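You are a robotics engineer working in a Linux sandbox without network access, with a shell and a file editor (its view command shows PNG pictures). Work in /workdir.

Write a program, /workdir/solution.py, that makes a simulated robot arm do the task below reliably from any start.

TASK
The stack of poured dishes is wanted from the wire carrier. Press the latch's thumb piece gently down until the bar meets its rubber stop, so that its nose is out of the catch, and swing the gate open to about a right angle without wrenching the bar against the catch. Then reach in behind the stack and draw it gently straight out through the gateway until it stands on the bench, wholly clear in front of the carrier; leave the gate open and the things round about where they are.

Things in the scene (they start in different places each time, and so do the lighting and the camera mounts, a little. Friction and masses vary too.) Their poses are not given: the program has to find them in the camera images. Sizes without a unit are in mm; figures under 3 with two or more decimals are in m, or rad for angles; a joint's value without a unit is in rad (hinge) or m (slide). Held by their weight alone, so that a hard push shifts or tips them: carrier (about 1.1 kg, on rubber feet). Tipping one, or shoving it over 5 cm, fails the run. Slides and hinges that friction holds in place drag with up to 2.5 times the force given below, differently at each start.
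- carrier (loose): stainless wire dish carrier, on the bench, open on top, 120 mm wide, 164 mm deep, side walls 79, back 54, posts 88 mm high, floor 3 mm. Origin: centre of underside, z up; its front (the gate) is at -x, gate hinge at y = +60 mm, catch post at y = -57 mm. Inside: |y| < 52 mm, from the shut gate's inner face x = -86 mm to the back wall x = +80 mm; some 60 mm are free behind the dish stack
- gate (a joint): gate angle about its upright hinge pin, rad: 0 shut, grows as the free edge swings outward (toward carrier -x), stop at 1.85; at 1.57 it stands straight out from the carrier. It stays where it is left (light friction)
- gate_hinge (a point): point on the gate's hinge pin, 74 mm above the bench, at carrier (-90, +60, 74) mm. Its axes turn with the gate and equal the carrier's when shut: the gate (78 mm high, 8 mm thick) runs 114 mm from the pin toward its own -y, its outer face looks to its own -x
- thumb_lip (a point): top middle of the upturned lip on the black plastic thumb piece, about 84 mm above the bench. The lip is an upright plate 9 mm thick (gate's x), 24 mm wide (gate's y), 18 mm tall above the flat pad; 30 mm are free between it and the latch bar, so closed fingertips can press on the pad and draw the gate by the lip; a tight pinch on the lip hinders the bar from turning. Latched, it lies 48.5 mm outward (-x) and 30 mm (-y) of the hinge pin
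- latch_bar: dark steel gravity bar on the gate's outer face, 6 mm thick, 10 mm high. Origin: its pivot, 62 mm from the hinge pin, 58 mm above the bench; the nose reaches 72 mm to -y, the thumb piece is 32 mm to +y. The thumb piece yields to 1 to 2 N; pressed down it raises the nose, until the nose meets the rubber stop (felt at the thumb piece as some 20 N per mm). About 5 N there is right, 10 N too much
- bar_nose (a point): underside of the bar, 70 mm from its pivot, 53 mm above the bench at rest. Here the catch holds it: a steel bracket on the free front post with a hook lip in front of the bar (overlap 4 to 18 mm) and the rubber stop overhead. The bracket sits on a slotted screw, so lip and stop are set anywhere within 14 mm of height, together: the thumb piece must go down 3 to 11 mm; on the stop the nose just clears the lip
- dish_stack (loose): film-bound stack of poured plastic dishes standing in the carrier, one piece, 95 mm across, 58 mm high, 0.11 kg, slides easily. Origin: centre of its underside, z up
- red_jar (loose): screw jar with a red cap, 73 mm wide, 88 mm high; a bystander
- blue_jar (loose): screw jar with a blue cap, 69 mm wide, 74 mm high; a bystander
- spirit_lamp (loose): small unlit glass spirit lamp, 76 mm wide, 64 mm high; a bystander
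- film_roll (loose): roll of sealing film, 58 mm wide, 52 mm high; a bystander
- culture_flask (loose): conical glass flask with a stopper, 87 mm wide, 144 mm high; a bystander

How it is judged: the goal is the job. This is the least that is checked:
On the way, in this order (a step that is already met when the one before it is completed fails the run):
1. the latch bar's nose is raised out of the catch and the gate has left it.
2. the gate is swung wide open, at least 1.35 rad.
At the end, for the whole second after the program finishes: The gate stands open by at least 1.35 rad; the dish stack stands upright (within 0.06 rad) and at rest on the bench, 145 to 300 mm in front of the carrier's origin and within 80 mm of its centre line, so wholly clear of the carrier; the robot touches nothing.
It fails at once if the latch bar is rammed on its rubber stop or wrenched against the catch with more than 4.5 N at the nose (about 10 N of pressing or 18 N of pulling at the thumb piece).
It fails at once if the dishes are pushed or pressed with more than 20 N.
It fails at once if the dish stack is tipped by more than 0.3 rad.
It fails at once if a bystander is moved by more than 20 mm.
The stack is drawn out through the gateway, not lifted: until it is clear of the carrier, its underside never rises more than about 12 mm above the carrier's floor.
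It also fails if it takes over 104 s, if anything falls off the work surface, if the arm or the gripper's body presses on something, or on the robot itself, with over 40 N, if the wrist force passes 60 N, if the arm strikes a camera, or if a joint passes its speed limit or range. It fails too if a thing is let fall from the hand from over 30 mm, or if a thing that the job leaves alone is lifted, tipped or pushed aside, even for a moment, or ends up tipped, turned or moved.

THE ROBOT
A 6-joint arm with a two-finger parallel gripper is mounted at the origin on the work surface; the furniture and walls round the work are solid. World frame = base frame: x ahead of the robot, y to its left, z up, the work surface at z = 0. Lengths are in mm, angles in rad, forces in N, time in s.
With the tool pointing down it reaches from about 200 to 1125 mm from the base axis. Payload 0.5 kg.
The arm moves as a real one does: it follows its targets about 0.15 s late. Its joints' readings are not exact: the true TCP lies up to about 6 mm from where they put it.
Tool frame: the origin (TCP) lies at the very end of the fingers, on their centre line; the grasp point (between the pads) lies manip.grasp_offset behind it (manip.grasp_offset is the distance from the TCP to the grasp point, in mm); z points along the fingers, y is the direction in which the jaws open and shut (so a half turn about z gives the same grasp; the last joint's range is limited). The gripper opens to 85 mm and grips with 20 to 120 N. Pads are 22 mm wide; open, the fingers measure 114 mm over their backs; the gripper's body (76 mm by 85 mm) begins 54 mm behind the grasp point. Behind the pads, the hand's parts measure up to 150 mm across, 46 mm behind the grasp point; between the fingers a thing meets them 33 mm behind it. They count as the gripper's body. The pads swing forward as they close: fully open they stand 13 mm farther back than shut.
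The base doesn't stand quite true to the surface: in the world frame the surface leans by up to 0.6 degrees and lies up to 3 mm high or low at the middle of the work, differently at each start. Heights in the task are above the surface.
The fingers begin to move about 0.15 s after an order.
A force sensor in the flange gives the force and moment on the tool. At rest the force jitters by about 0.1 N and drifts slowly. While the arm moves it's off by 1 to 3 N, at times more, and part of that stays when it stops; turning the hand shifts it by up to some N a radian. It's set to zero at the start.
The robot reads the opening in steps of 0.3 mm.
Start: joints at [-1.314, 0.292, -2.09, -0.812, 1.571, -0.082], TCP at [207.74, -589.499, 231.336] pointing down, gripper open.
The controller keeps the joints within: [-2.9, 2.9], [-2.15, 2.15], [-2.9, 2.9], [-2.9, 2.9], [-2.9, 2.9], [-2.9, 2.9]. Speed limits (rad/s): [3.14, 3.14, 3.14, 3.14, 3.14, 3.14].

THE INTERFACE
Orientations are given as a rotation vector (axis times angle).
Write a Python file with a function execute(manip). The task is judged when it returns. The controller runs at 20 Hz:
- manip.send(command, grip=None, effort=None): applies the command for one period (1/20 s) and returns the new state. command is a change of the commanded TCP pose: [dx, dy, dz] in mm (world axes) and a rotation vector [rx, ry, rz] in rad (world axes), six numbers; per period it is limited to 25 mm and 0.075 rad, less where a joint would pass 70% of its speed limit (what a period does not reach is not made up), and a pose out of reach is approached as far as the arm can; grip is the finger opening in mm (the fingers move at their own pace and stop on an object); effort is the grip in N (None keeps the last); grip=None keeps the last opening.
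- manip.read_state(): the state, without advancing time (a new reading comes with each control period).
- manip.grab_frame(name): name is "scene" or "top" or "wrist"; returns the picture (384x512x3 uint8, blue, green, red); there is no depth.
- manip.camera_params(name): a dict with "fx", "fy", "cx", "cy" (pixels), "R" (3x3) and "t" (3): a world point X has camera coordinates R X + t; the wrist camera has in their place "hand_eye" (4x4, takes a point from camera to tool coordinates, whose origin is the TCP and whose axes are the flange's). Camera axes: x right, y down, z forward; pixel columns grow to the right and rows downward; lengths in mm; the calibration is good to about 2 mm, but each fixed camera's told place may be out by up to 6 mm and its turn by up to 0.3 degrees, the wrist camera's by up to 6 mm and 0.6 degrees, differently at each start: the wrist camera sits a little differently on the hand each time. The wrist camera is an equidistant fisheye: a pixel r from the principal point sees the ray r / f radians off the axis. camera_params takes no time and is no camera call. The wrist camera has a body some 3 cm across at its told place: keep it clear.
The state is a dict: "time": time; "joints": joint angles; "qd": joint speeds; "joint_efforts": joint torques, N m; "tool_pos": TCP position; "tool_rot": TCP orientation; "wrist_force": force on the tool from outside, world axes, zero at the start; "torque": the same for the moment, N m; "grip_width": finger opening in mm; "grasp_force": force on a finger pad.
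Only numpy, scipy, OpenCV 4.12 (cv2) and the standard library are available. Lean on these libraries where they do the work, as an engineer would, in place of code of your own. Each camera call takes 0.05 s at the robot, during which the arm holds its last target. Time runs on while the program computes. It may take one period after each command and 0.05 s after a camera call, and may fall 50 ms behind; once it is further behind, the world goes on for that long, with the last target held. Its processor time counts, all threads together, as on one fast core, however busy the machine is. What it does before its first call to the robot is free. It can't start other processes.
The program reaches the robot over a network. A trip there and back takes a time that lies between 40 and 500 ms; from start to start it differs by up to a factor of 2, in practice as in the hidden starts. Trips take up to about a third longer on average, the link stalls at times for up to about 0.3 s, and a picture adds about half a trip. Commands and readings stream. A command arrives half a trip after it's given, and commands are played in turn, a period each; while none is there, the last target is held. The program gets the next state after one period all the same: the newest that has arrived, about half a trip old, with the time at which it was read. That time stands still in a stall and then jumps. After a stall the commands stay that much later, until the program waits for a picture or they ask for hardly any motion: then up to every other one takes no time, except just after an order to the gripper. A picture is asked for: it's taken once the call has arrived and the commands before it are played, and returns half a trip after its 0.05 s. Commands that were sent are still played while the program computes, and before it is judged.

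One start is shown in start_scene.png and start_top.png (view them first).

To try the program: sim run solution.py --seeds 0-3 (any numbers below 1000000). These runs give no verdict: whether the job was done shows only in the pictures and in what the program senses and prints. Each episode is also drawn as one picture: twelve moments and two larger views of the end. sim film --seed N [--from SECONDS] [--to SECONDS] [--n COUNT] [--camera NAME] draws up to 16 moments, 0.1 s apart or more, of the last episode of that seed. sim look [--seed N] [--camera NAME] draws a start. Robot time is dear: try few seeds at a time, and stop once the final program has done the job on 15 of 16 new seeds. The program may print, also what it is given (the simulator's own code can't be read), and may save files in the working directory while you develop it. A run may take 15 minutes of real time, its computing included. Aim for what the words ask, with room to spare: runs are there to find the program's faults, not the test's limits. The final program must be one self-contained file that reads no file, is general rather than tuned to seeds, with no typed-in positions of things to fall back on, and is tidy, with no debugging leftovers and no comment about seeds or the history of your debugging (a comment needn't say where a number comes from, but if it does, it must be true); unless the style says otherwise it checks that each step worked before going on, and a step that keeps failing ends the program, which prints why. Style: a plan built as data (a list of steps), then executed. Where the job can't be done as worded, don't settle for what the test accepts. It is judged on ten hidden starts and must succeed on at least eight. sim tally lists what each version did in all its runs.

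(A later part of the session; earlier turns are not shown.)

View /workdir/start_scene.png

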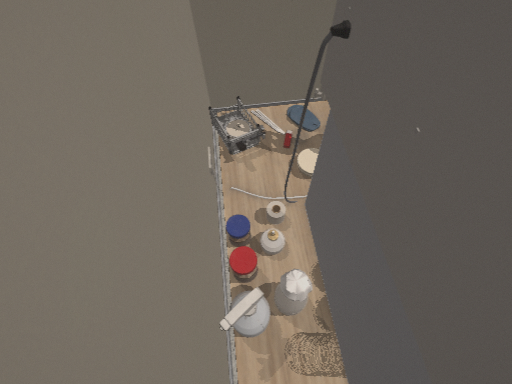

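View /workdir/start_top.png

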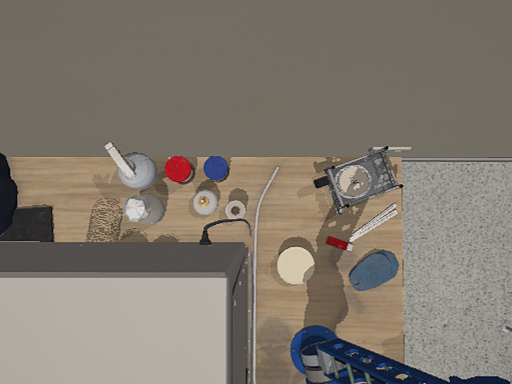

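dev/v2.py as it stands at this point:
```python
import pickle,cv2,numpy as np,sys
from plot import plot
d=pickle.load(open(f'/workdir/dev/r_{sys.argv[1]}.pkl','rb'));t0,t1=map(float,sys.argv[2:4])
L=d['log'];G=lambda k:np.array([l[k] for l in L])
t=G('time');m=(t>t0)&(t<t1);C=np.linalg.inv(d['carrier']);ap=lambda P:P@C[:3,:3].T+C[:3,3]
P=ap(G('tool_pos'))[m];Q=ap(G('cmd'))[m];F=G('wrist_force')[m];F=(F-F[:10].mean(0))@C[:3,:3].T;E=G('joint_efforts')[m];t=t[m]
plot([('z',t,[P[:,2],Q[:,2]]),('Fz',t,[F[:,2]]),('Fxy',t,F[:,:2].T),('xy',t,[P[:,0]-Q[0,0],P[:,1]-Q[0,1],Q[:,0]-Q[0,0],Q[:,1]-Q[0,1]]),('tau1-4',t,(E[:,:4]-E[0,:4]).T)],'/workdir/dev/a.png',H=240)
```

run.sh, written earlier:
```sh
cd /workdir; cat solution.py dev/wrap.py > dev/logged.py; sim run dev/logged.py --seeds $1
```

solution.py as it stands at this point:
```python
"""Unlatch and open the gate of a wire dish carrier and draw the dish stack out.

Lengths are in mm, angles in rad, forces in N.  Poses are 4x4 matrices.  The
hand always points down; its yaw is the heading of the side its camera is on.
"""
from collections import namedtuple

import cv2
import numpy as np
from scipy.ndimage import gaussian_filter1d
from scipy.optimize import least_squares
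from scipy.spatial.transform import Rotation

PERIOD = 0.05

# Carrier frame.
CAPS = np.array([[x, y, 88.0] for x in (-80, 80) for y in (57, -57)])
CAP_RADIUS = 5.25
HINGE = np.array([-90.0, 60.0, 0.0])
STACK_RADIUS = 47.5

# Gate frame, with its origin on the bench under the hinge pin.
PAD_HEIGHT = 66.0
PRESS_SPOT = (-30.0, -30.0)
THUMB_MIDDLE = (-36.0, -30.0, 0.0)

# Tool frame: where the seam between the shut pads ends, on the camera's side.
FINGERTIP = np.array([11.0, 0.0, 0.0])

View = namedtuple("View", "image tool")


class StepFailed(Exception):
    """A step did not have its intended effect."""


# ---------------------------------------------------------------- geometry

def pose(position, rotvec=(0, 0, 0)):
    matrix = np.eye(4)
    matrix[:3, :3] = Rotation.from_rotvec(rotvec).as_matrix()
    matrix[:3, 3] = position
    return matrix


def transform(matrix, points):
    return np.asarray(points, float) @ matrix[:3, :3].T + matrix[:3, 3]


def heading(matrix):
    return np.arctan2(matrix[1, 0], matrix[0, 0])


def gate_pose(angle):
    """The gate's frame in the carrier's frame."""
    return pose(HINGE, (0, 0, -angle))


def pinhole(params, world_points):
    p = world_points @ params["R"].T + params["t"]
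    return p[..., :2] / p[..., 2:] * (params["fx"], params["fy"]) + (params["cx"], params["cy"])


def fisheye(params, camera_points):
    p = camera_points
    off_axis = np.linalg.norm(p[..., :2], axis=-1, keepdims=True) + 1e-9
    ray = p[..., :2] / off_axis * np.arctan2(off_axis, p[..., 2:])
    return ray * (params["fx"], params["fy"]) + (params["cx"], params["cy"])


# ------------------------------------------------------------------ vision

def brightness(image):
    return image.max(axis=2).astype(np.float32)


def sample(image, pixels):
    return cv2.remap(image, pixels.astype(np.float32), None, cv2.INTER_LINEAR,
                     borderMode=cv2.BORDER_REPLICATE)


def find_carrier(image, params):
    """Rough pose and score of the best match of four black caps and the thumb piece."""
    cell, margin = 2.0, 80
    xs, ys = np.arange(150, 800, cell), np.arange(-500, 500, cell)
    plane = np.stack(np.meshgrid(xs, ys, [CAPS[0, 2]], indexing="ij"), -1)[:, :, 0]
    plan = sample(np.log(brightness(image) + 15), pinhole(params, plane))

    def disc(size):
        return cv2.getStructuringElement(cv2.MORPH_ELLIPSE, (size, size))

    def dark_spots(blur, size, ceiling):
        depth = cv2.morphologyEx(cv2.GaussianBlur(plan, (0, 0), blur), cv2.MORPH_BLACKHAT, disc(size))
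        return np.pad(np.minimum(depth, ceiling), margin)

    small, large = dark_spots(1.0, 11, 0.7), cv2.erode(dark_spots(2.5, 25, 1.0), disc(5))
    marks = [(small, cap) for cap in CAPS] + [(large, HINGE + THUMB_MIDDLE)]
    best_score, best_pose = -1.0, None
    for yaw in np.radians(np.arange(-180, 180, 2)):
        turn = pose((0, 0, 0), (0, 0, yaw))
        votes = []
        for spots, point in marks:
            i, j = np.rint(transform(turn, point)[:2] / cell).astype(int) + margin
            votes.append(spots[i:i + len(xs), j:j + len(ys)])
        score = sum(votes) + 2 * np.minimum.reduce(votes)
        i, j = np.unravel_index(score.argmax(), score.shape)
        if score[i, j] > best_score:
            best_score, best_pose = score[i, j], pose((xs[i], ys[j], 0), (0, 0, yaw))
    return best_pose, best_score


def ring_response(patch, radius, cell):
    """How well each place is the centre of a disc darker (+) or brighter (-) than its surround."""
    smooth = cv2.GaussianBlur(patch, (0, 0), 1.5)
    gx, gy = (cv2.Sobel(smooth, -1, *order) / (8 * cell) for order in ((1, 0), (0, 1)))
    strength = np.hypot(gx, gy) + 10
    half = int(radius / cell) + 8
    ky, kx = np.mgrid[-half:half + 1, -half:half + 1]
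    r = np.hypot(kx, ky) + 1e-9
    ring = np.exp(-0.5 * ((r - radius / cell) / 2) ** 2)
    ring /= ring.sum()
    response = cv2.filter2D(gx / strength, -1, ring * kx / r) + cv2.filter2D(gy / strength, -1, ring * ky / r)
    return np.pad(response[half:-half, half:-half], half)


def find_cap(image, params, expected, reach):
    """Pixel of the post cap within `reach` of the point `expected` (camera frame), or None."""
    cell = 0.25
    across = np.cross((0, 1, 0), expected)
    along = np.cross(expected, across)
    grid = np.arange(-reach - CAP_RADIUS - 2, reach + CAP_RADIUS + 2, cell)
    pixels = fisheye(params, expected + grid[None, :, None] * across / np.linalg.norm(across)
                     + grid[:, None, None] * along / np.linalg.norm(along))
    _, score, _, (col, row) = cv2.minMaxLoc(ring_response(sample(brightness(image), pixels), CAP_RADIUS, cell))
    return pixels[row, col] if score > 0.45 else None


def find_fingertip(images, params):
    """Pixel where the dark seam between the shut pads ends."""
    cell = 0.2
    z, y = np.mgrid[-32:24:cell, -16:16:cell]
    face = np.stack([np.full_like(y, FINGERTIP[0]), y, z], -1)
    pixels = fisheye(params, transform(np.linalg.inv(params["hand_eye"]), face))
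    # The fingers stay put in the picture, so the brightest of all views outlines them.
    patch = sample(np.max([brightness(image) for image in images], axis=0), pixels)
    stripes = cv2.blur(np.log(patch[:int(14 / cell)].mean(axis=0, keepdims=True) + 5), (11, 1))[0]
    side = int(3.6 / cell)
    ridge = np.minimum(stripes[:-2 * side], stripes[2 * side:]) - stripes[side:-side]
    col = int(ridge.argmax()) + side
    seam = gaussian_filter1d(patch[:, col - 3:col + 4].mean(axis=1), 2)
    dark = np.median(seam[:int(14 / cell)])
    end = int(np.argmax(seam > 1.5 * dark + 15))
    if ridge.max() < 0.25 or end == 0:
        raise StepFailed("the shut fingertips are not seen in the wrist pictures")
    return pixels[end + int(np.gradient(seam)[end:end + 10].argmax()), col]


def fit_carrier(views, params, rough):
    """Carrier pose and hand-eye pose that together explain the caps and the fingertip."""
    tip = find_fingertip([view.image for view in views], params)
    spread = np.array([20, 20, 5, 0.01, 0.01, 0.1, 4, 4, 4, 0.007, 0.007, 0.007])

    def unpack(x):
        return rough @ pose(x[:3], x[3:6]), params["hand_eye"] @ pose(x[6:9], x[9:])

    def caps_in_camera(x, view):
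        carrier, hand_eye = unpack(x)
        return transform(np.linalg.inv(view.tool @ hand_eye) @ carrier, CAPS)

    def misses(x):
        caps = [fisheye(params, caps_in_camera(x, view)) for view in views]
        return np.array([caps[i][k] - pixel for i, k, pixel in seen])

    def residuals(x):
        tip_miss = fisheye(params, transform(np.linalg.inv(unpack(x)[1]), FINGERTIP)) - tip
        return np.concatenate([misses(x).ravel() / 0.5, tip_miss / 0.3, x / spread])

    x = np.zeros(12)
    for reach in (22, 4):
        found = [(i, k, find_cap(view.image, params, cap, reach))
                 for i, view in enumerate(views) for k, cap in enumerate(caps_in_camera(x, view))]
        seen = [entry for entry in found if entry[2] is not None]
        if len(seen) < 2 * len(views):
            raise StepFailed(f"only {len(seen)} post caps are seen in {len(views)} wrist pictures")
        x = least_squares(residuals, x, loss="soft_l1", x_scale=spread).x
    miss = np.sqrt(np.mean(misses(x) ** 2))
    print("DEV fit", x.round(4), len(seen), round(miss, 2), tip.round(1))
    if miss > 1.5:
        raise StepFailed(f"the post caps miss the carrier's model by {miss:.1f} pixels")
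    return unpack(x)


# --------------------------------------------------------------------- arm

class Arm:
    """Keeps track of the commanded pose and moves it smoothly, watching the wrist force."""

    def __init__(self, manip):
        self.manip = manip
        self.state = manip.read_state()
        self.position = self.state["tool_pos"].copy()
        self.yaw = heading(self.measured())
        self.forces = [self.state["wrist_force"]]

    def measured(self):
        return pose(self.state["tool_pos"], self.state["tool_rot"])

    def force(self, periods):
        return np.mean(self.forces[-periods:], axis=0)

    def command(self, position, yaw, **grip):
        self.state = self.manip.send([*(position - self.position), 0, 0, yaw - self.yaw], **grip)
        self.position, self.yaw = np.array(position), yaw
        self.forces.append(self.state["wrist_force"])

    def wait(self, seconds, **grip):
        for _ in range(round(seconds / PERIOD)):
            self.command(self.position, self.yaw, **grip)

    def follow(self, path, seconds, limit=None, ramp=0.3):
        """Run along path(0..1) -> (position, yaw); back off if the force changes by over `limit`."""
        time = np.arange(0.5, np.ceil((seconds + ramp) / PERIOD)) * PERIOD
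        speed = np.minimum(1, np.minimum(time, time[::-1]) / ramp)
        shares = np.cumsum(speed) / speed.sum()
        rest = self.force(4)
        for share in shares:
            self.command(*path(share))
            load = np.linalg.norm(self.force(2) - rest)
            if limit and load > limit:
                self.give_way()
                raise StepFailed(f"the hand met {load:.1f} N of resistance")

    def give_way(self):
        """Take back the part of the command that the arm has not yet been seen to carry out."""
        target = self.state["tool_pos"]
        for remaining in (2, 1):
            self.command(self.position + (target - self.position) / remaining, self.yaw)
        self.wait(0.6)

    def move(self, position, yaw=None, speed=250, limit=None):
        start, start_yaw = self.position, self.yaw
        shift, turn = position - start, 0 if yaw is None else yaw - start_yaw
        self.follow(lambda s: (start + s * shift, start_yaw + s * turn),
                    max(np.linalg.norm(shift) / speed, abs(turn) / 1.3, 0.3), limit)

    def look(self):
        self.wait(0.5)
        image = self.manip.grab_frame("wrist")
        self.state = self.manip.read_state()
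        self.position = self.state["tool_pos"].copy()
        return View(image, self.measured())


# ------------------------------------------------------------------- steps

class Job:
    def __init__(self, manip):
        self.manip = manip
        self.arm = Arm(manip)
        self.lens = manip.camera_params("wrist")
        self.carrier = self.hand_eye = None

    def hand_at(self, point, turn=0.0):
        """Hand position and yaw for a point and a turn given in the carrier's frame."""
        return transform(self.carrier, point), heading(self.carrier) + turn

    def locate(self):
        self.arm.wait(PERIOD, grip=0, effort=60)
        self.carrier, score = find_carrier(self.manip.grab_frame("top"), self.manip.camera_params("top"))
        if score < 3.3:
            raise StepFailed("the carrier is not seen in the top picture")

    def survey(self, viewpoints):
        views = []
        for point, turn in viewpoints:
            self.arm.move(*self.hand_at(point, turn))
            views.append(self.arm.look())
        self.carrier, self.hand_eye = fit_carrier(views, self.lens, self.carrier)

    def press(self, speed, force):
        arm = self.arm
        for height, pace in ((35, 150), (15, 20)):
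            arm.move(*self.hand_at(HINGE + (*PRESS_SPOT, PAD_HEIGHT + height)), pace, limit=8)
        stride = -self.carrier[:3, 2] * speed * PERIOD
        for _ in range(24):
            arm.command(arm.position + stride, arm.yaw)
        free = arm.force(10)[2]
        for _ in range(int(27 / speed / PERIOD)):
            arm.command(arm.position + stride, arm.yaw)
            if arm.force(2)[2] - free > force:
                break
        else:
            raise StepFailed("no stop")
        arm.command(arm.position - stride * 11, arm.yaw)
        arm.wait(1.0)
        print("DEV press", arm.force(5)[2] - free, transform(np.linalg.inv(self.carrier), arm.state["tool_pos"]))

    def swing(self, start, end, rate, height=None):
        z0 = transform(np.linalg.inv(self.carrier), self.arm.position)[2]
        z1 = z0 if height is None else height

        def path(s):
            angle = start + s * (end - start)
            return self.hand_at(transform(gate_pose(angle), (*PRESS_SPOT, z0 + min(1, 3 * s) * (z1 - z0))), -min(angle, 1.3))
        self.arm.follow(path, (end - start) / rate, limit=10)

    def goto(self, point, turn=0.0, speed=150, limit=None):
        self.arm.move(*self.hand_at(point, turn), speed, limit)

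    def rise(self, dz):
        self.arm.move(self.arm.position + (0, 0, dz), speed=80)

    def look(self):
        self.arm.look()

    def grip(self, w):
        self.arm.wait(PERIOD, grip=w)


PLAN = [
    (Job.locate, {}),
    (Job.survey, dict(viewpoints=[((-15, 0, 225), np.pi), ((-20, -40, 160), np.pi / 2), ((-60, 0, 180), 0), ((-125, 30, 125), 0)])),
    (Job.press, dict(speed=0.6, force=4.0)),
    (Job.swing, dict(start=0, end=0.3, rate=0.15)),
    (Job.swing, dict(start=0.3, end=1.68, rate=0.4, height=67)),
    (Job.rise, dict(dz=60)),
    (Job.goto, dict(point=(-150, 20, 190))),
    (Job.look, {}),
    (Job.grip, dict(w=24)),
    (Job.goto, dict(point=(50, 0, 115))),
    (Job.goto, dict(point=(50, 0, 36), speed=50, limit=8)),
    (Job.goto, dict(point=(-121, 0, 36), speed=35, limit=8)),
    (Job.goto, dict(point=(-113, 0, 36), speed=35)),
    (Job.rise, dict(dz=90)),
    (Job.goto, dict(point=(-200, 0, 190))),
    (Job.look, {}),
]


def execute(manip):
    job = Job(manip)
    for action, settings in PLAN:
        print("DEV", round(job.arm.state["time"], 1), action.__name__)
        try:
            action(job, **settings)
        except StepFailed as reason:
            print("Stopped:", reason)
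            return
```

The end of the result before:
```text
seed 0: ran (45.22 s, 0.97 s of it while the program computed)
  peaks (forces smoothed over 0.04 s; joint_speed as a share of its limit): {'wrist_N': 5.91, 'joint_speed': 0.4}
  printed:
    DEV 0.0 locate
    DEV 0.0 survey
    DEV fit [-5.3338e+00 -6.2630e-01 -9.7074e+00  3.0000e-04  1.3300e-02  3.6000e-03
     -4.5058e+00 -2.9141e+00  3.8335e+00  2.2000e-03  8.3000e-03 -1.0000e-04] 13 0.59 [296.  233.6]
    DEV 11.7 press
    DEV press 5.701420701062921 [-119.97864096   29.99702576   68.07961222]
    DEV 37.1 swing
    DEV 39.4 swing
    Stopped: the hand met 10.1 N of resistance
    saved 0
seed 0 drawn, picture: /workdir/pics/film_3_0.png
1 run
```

```bash
cd /workdir/dev; python3 v2.py 0 24 45; sim film --seed 0 --from 35 --to 43 --n 12 --camera wrist
```

View /workdir/dev/a.png

```text
picture: /workdir/dev/pics/part_0_0.png
```

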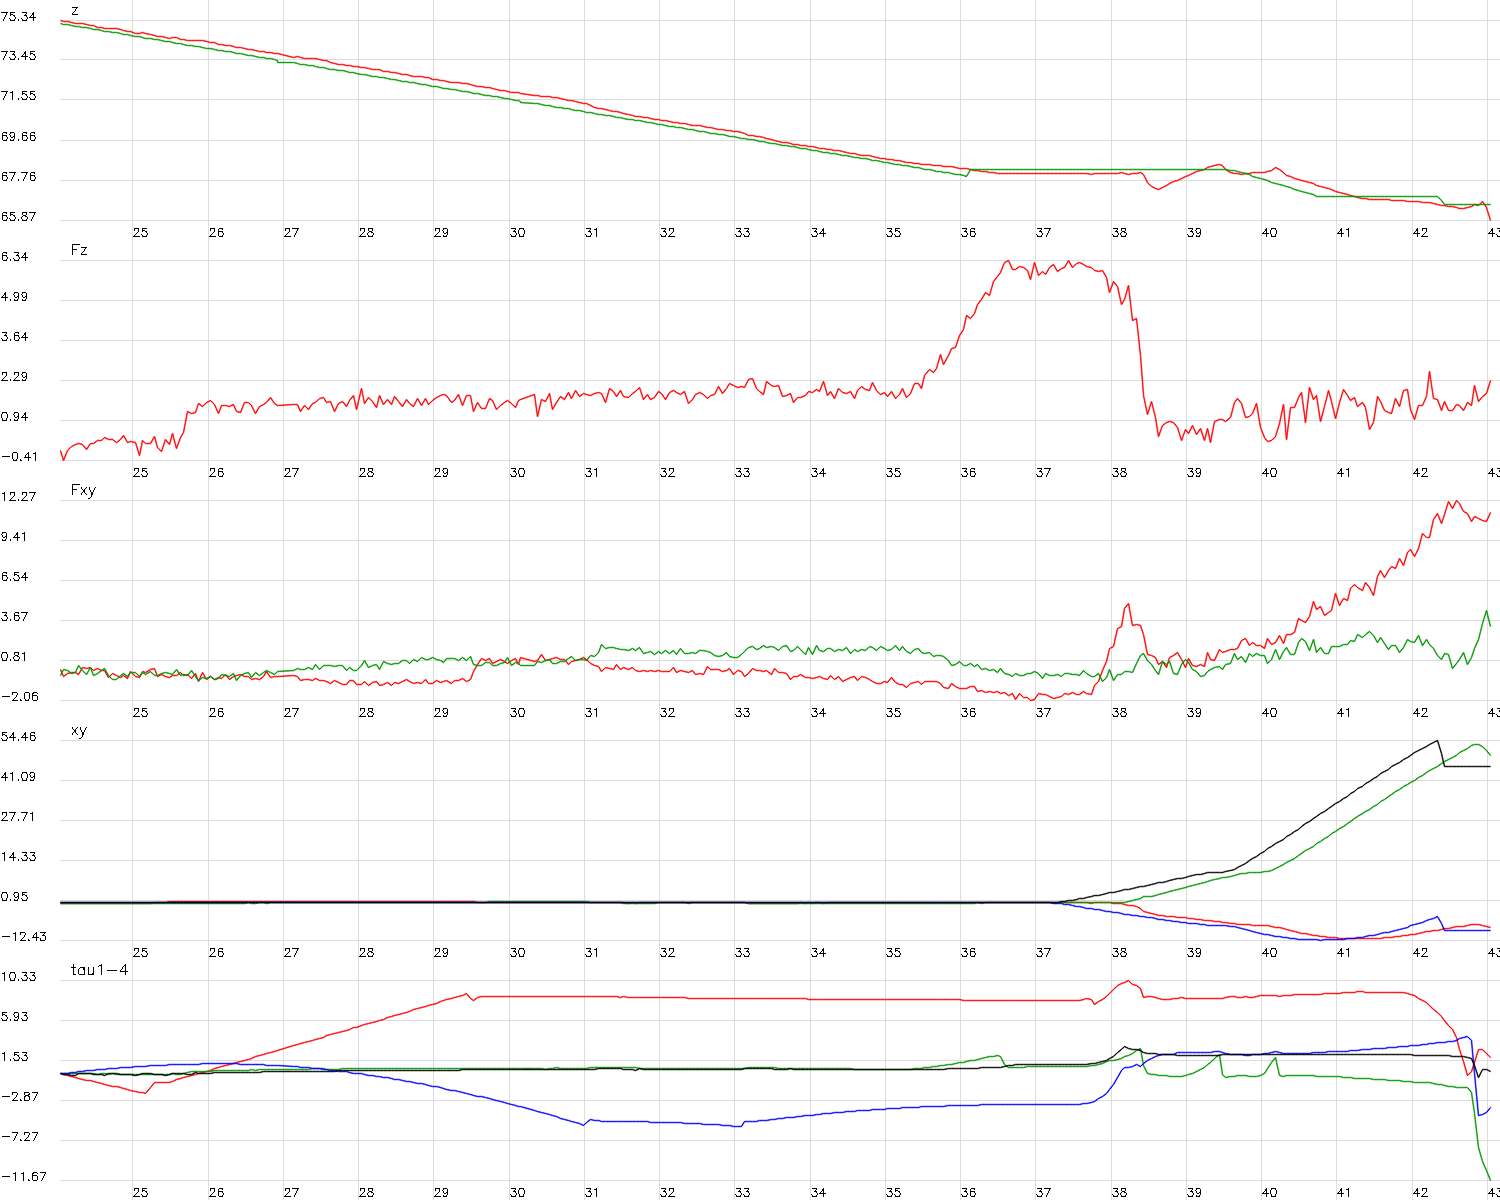

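View /workdir/dev/pics/part_0_0.png

View /workdir/pics/film_3_0.png

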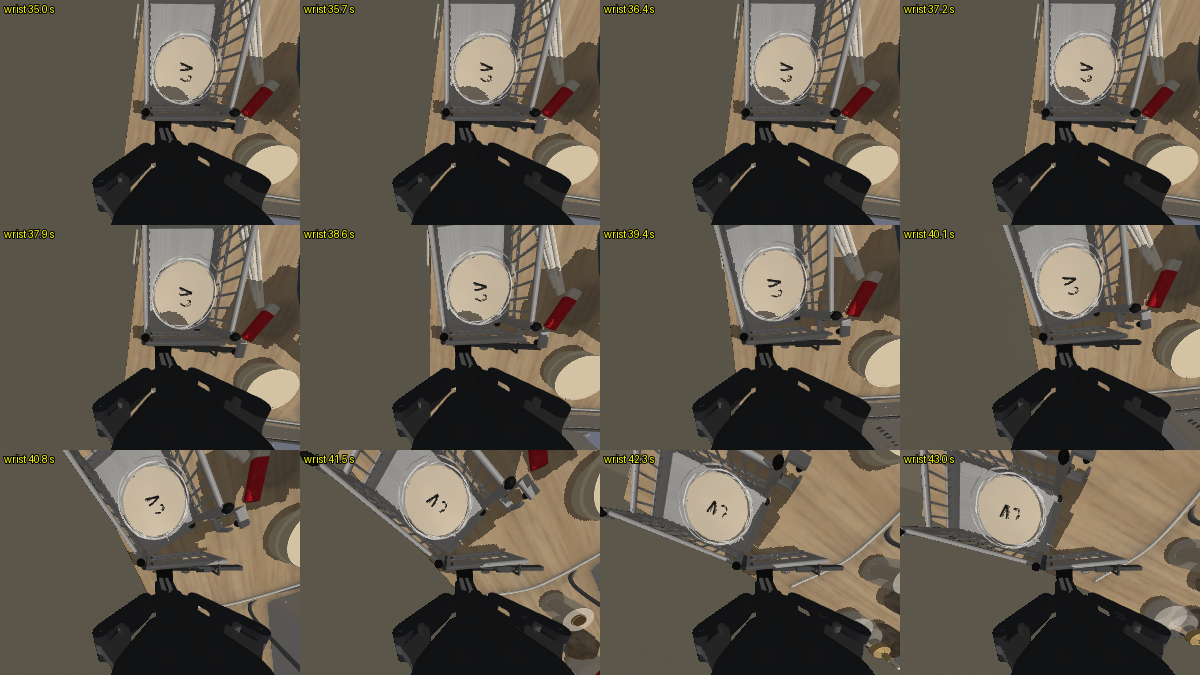

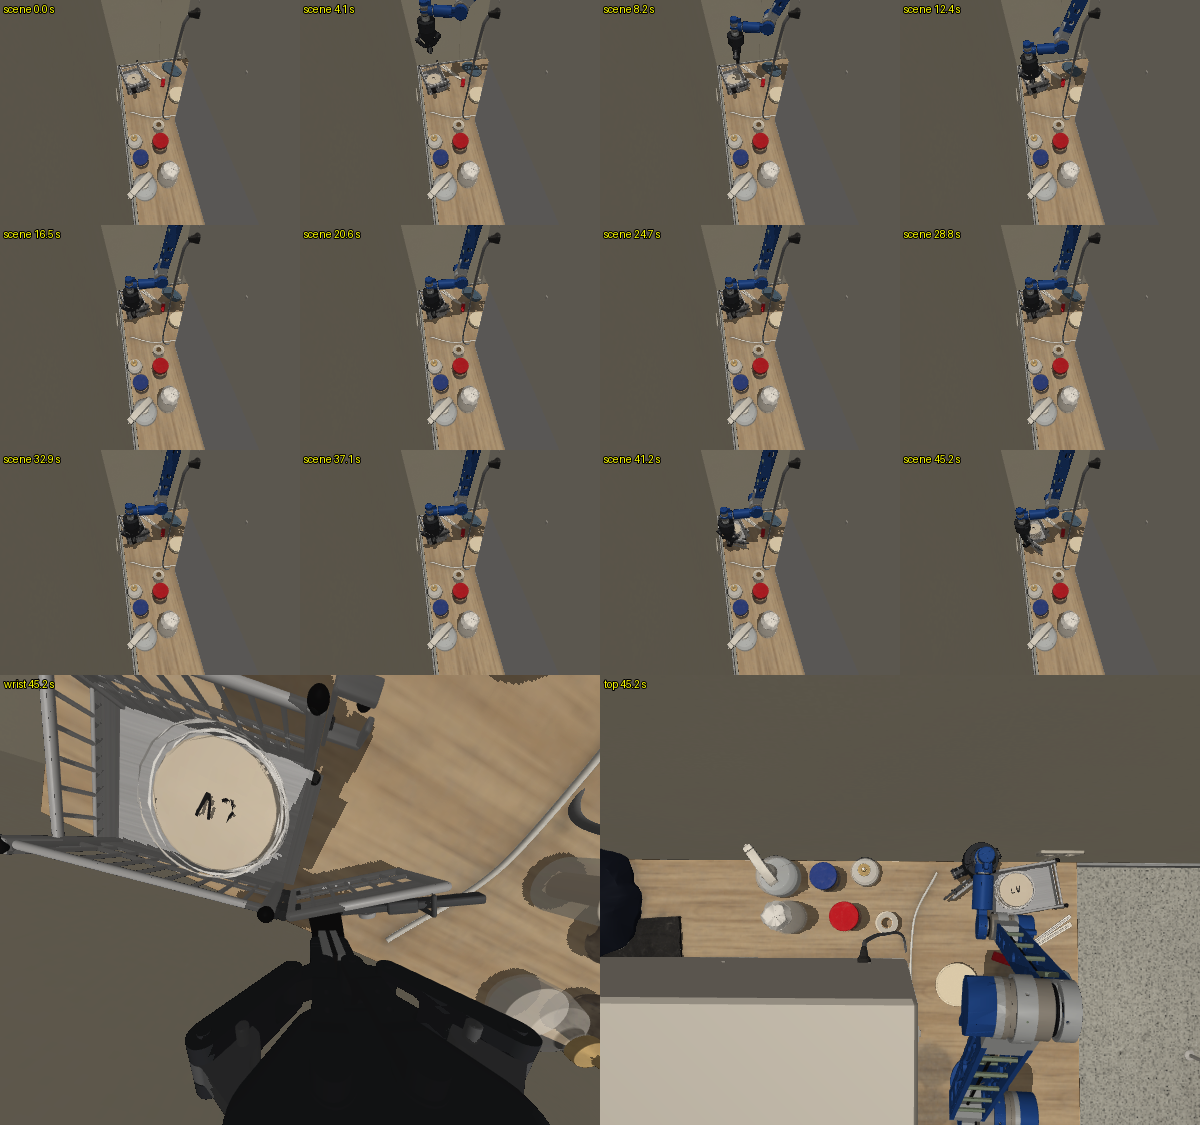

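```bash
cd /workdir; python3 - <<'E'
s=open('solution.py').read()
s=s.replace("[[x, y, 88.0] for","[[x, y, 85.0] for").replace("np.array([11.0, 0.0, 0.0])","np.array([11.0, 0.0, -5.0])")
s=s.replace("((35, 150), (15, 20))","((35, 150), (9, 20))").replace("int(27 / speed","int(22 / speed")
s=s.replace('''        self.forces = [self.state["wrist_force"]]
''','''        self.forces = [self.state["wrist_force"]]
        self.rest_readings = []
        self.bias = np.zeros(3)
''')
s=s.replace('''        self.forces.append(self.state["wrist_force"])
''','''        self.forces.append(self.state["wrist_force"] - self.measured()[:3, :3] @ self.bias)
''')
s=s.replace('''        return View(image, self.measured())
''','''        self.rest_readings.append((self.measured()[:3, :3], self.state["wrist_force"]))
        return View(image, self.measured())

    def fit_bias(self):
        """Find the part of the force sensor's offset that turns with the hand."""
        rows = np.vstack([np.hstack([turn[:2, :2], np.eye(2)]) for turn, _ in self.rest_readings])
        forces = np.concatenate([force[:2] for _, force in self.rest_readings])
        self.bias[:2] = np.linalg.lstsq(rows, forces)[0][:2]
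        self.wait(4 * PERIOD)
''')
s=s.replace('''self.lens, self.carrier)
''','''self.lens, self.carrier)
        self.arm.fit_bias()
''')
s=s.replace("z1 = z0 if height is None else height","z1 = z0 if height is None else z0 + height").replace("height=67","height=1.5").replace("end=1.68","end=1.62").replace("end=0.3, rate=0.15","end=0.25, rate=0.1").replace("start=0.3,","start=0.25,")
s=s.replace("-min(angle, 1.3))","-0.8 * angle)")
open('solution.py','w').write(s)
E
sh dev/run.sh 1-3
```

```text
seed 1: ran (66.63 s, 0.7 s of it while the program computed)
  peaks (forces smoothed over 0.04 s; joint_speed as a share of its limit): {'wrist_N': 7.22, 'joint_speed': 0.41}
  printed:
    DEV 0.0 locate
    DEV 0.0 survey
    DEV fit [ 4.7490e+00 -2.7693e+00 -2.3773e+00 -5.2000e-03  1.5300e-02 -6.8000e-03
      2.0956e+00 -4.6160e-01 -1.8624e+00  1.9000e-03  3.6000e-03 -2.2000e-03] 13 0.58 [284.3 231.5]
    DEV 12.0 press
    DEV press 5.83283499785069 [-119.85729437   30.10441505   59.24247666]
    DEV 41.8 swing
    DEV 44.6 swing
    DEV 48.3 rise
    DEV 49.4 goto
    DEV 50.7 look
    DEV 51.7 grip
    DEV 51.7 goto
    DEV 53.5 goto
    DEV 55.4 goto
    DEV 60.6 goto
    DEV 61.2 rise
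    DEV 62.6 goto
    DEV 63.7 look
    saved 3
seed 2: ran (62.15 s, 0.77 s of it while the program computed)
  peaks (forces smoothed over 0.04 s; joint_speed as a share of its limit): {'wrist_N': 6.67, 'joint_speed': 0.4}
  printed:
    DEV 0.0 locate
    DEV 0.0 survey
    DEV fit [-4.5229e+00 -1.7621e+00 -5.8973e+00  7.0000e-04  1.8900e-02 -5.5000e-03
     -1.7062e+00 -2.2809e+00 -3.0862e+00  9.0000e-04 -4.7000e-03 -7.5000e-03] 13 0.58 [293.5 234.5]
    DEV 11.6 press
    DEV press 5.5261722410739464 [-119.92839996   29.91393697   61.61128249]
    DEV 37.4 swing
    DEV 40.2 swing
    DEV 44.0 rise
    DEV 45.0 goto
    DEV 46.3 look
    DEV 47.3 grip
    DEV 47.4 goto
    DEV 49.1 goto
    DEV 51.0 goto
    DEV 56.2 goto
    DEV 56.8 rise
    DEV 58.3 goto
    DEV 59.3 look
    saved 1
seed 3: ran (67.22 s, 0.66 s of it while the program computed)
  peaks (forces smoothed over 0.04 s; joint_speed as a share of its limit): {'wrist_N': 5.8, 'joint_speed': 0.41}
  printed:
    DEV 0.0 locate
    DEV 0.0 survey
    DEV fit [-3.6163e+00  2.1798e+00 -5.6315e+00  5.3000e-03  1.0100e-02  1.5900e-02
     -2.7242e+00  1.2028e+00  7.6120e-01  7.0000e-04  6.3000e-03  5.0000e-04] 13 0.59 [293.7 228.5]
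    DEV 11.9 press
    DEV press 5.890010748295511 [-119.88015319   30.06520599   58.79559764]
    DEV 42.4 swing
    DEV 45.2 swing
    DEV 48.9 rise
    DEV 50.0 goto
    DEV 51.3 look
    DEV 52.3 grip
    DEV 52.3 goto
    DEV 54.1 goto
    DEV 56.0 goto
    DEV 61.2 goto
    DEV 61.8 rise
    DEV 63.2 goto
    DEV 64.3 look
    saved 2
seed 1 drawn, picture: /workdir/pics/film_6_1.png
seed 2 drawn, picture: /workdir/pics/film_6_2.png
seed 3 drawn, picture: /workdir/pics/film_6_3.png
3 run
```

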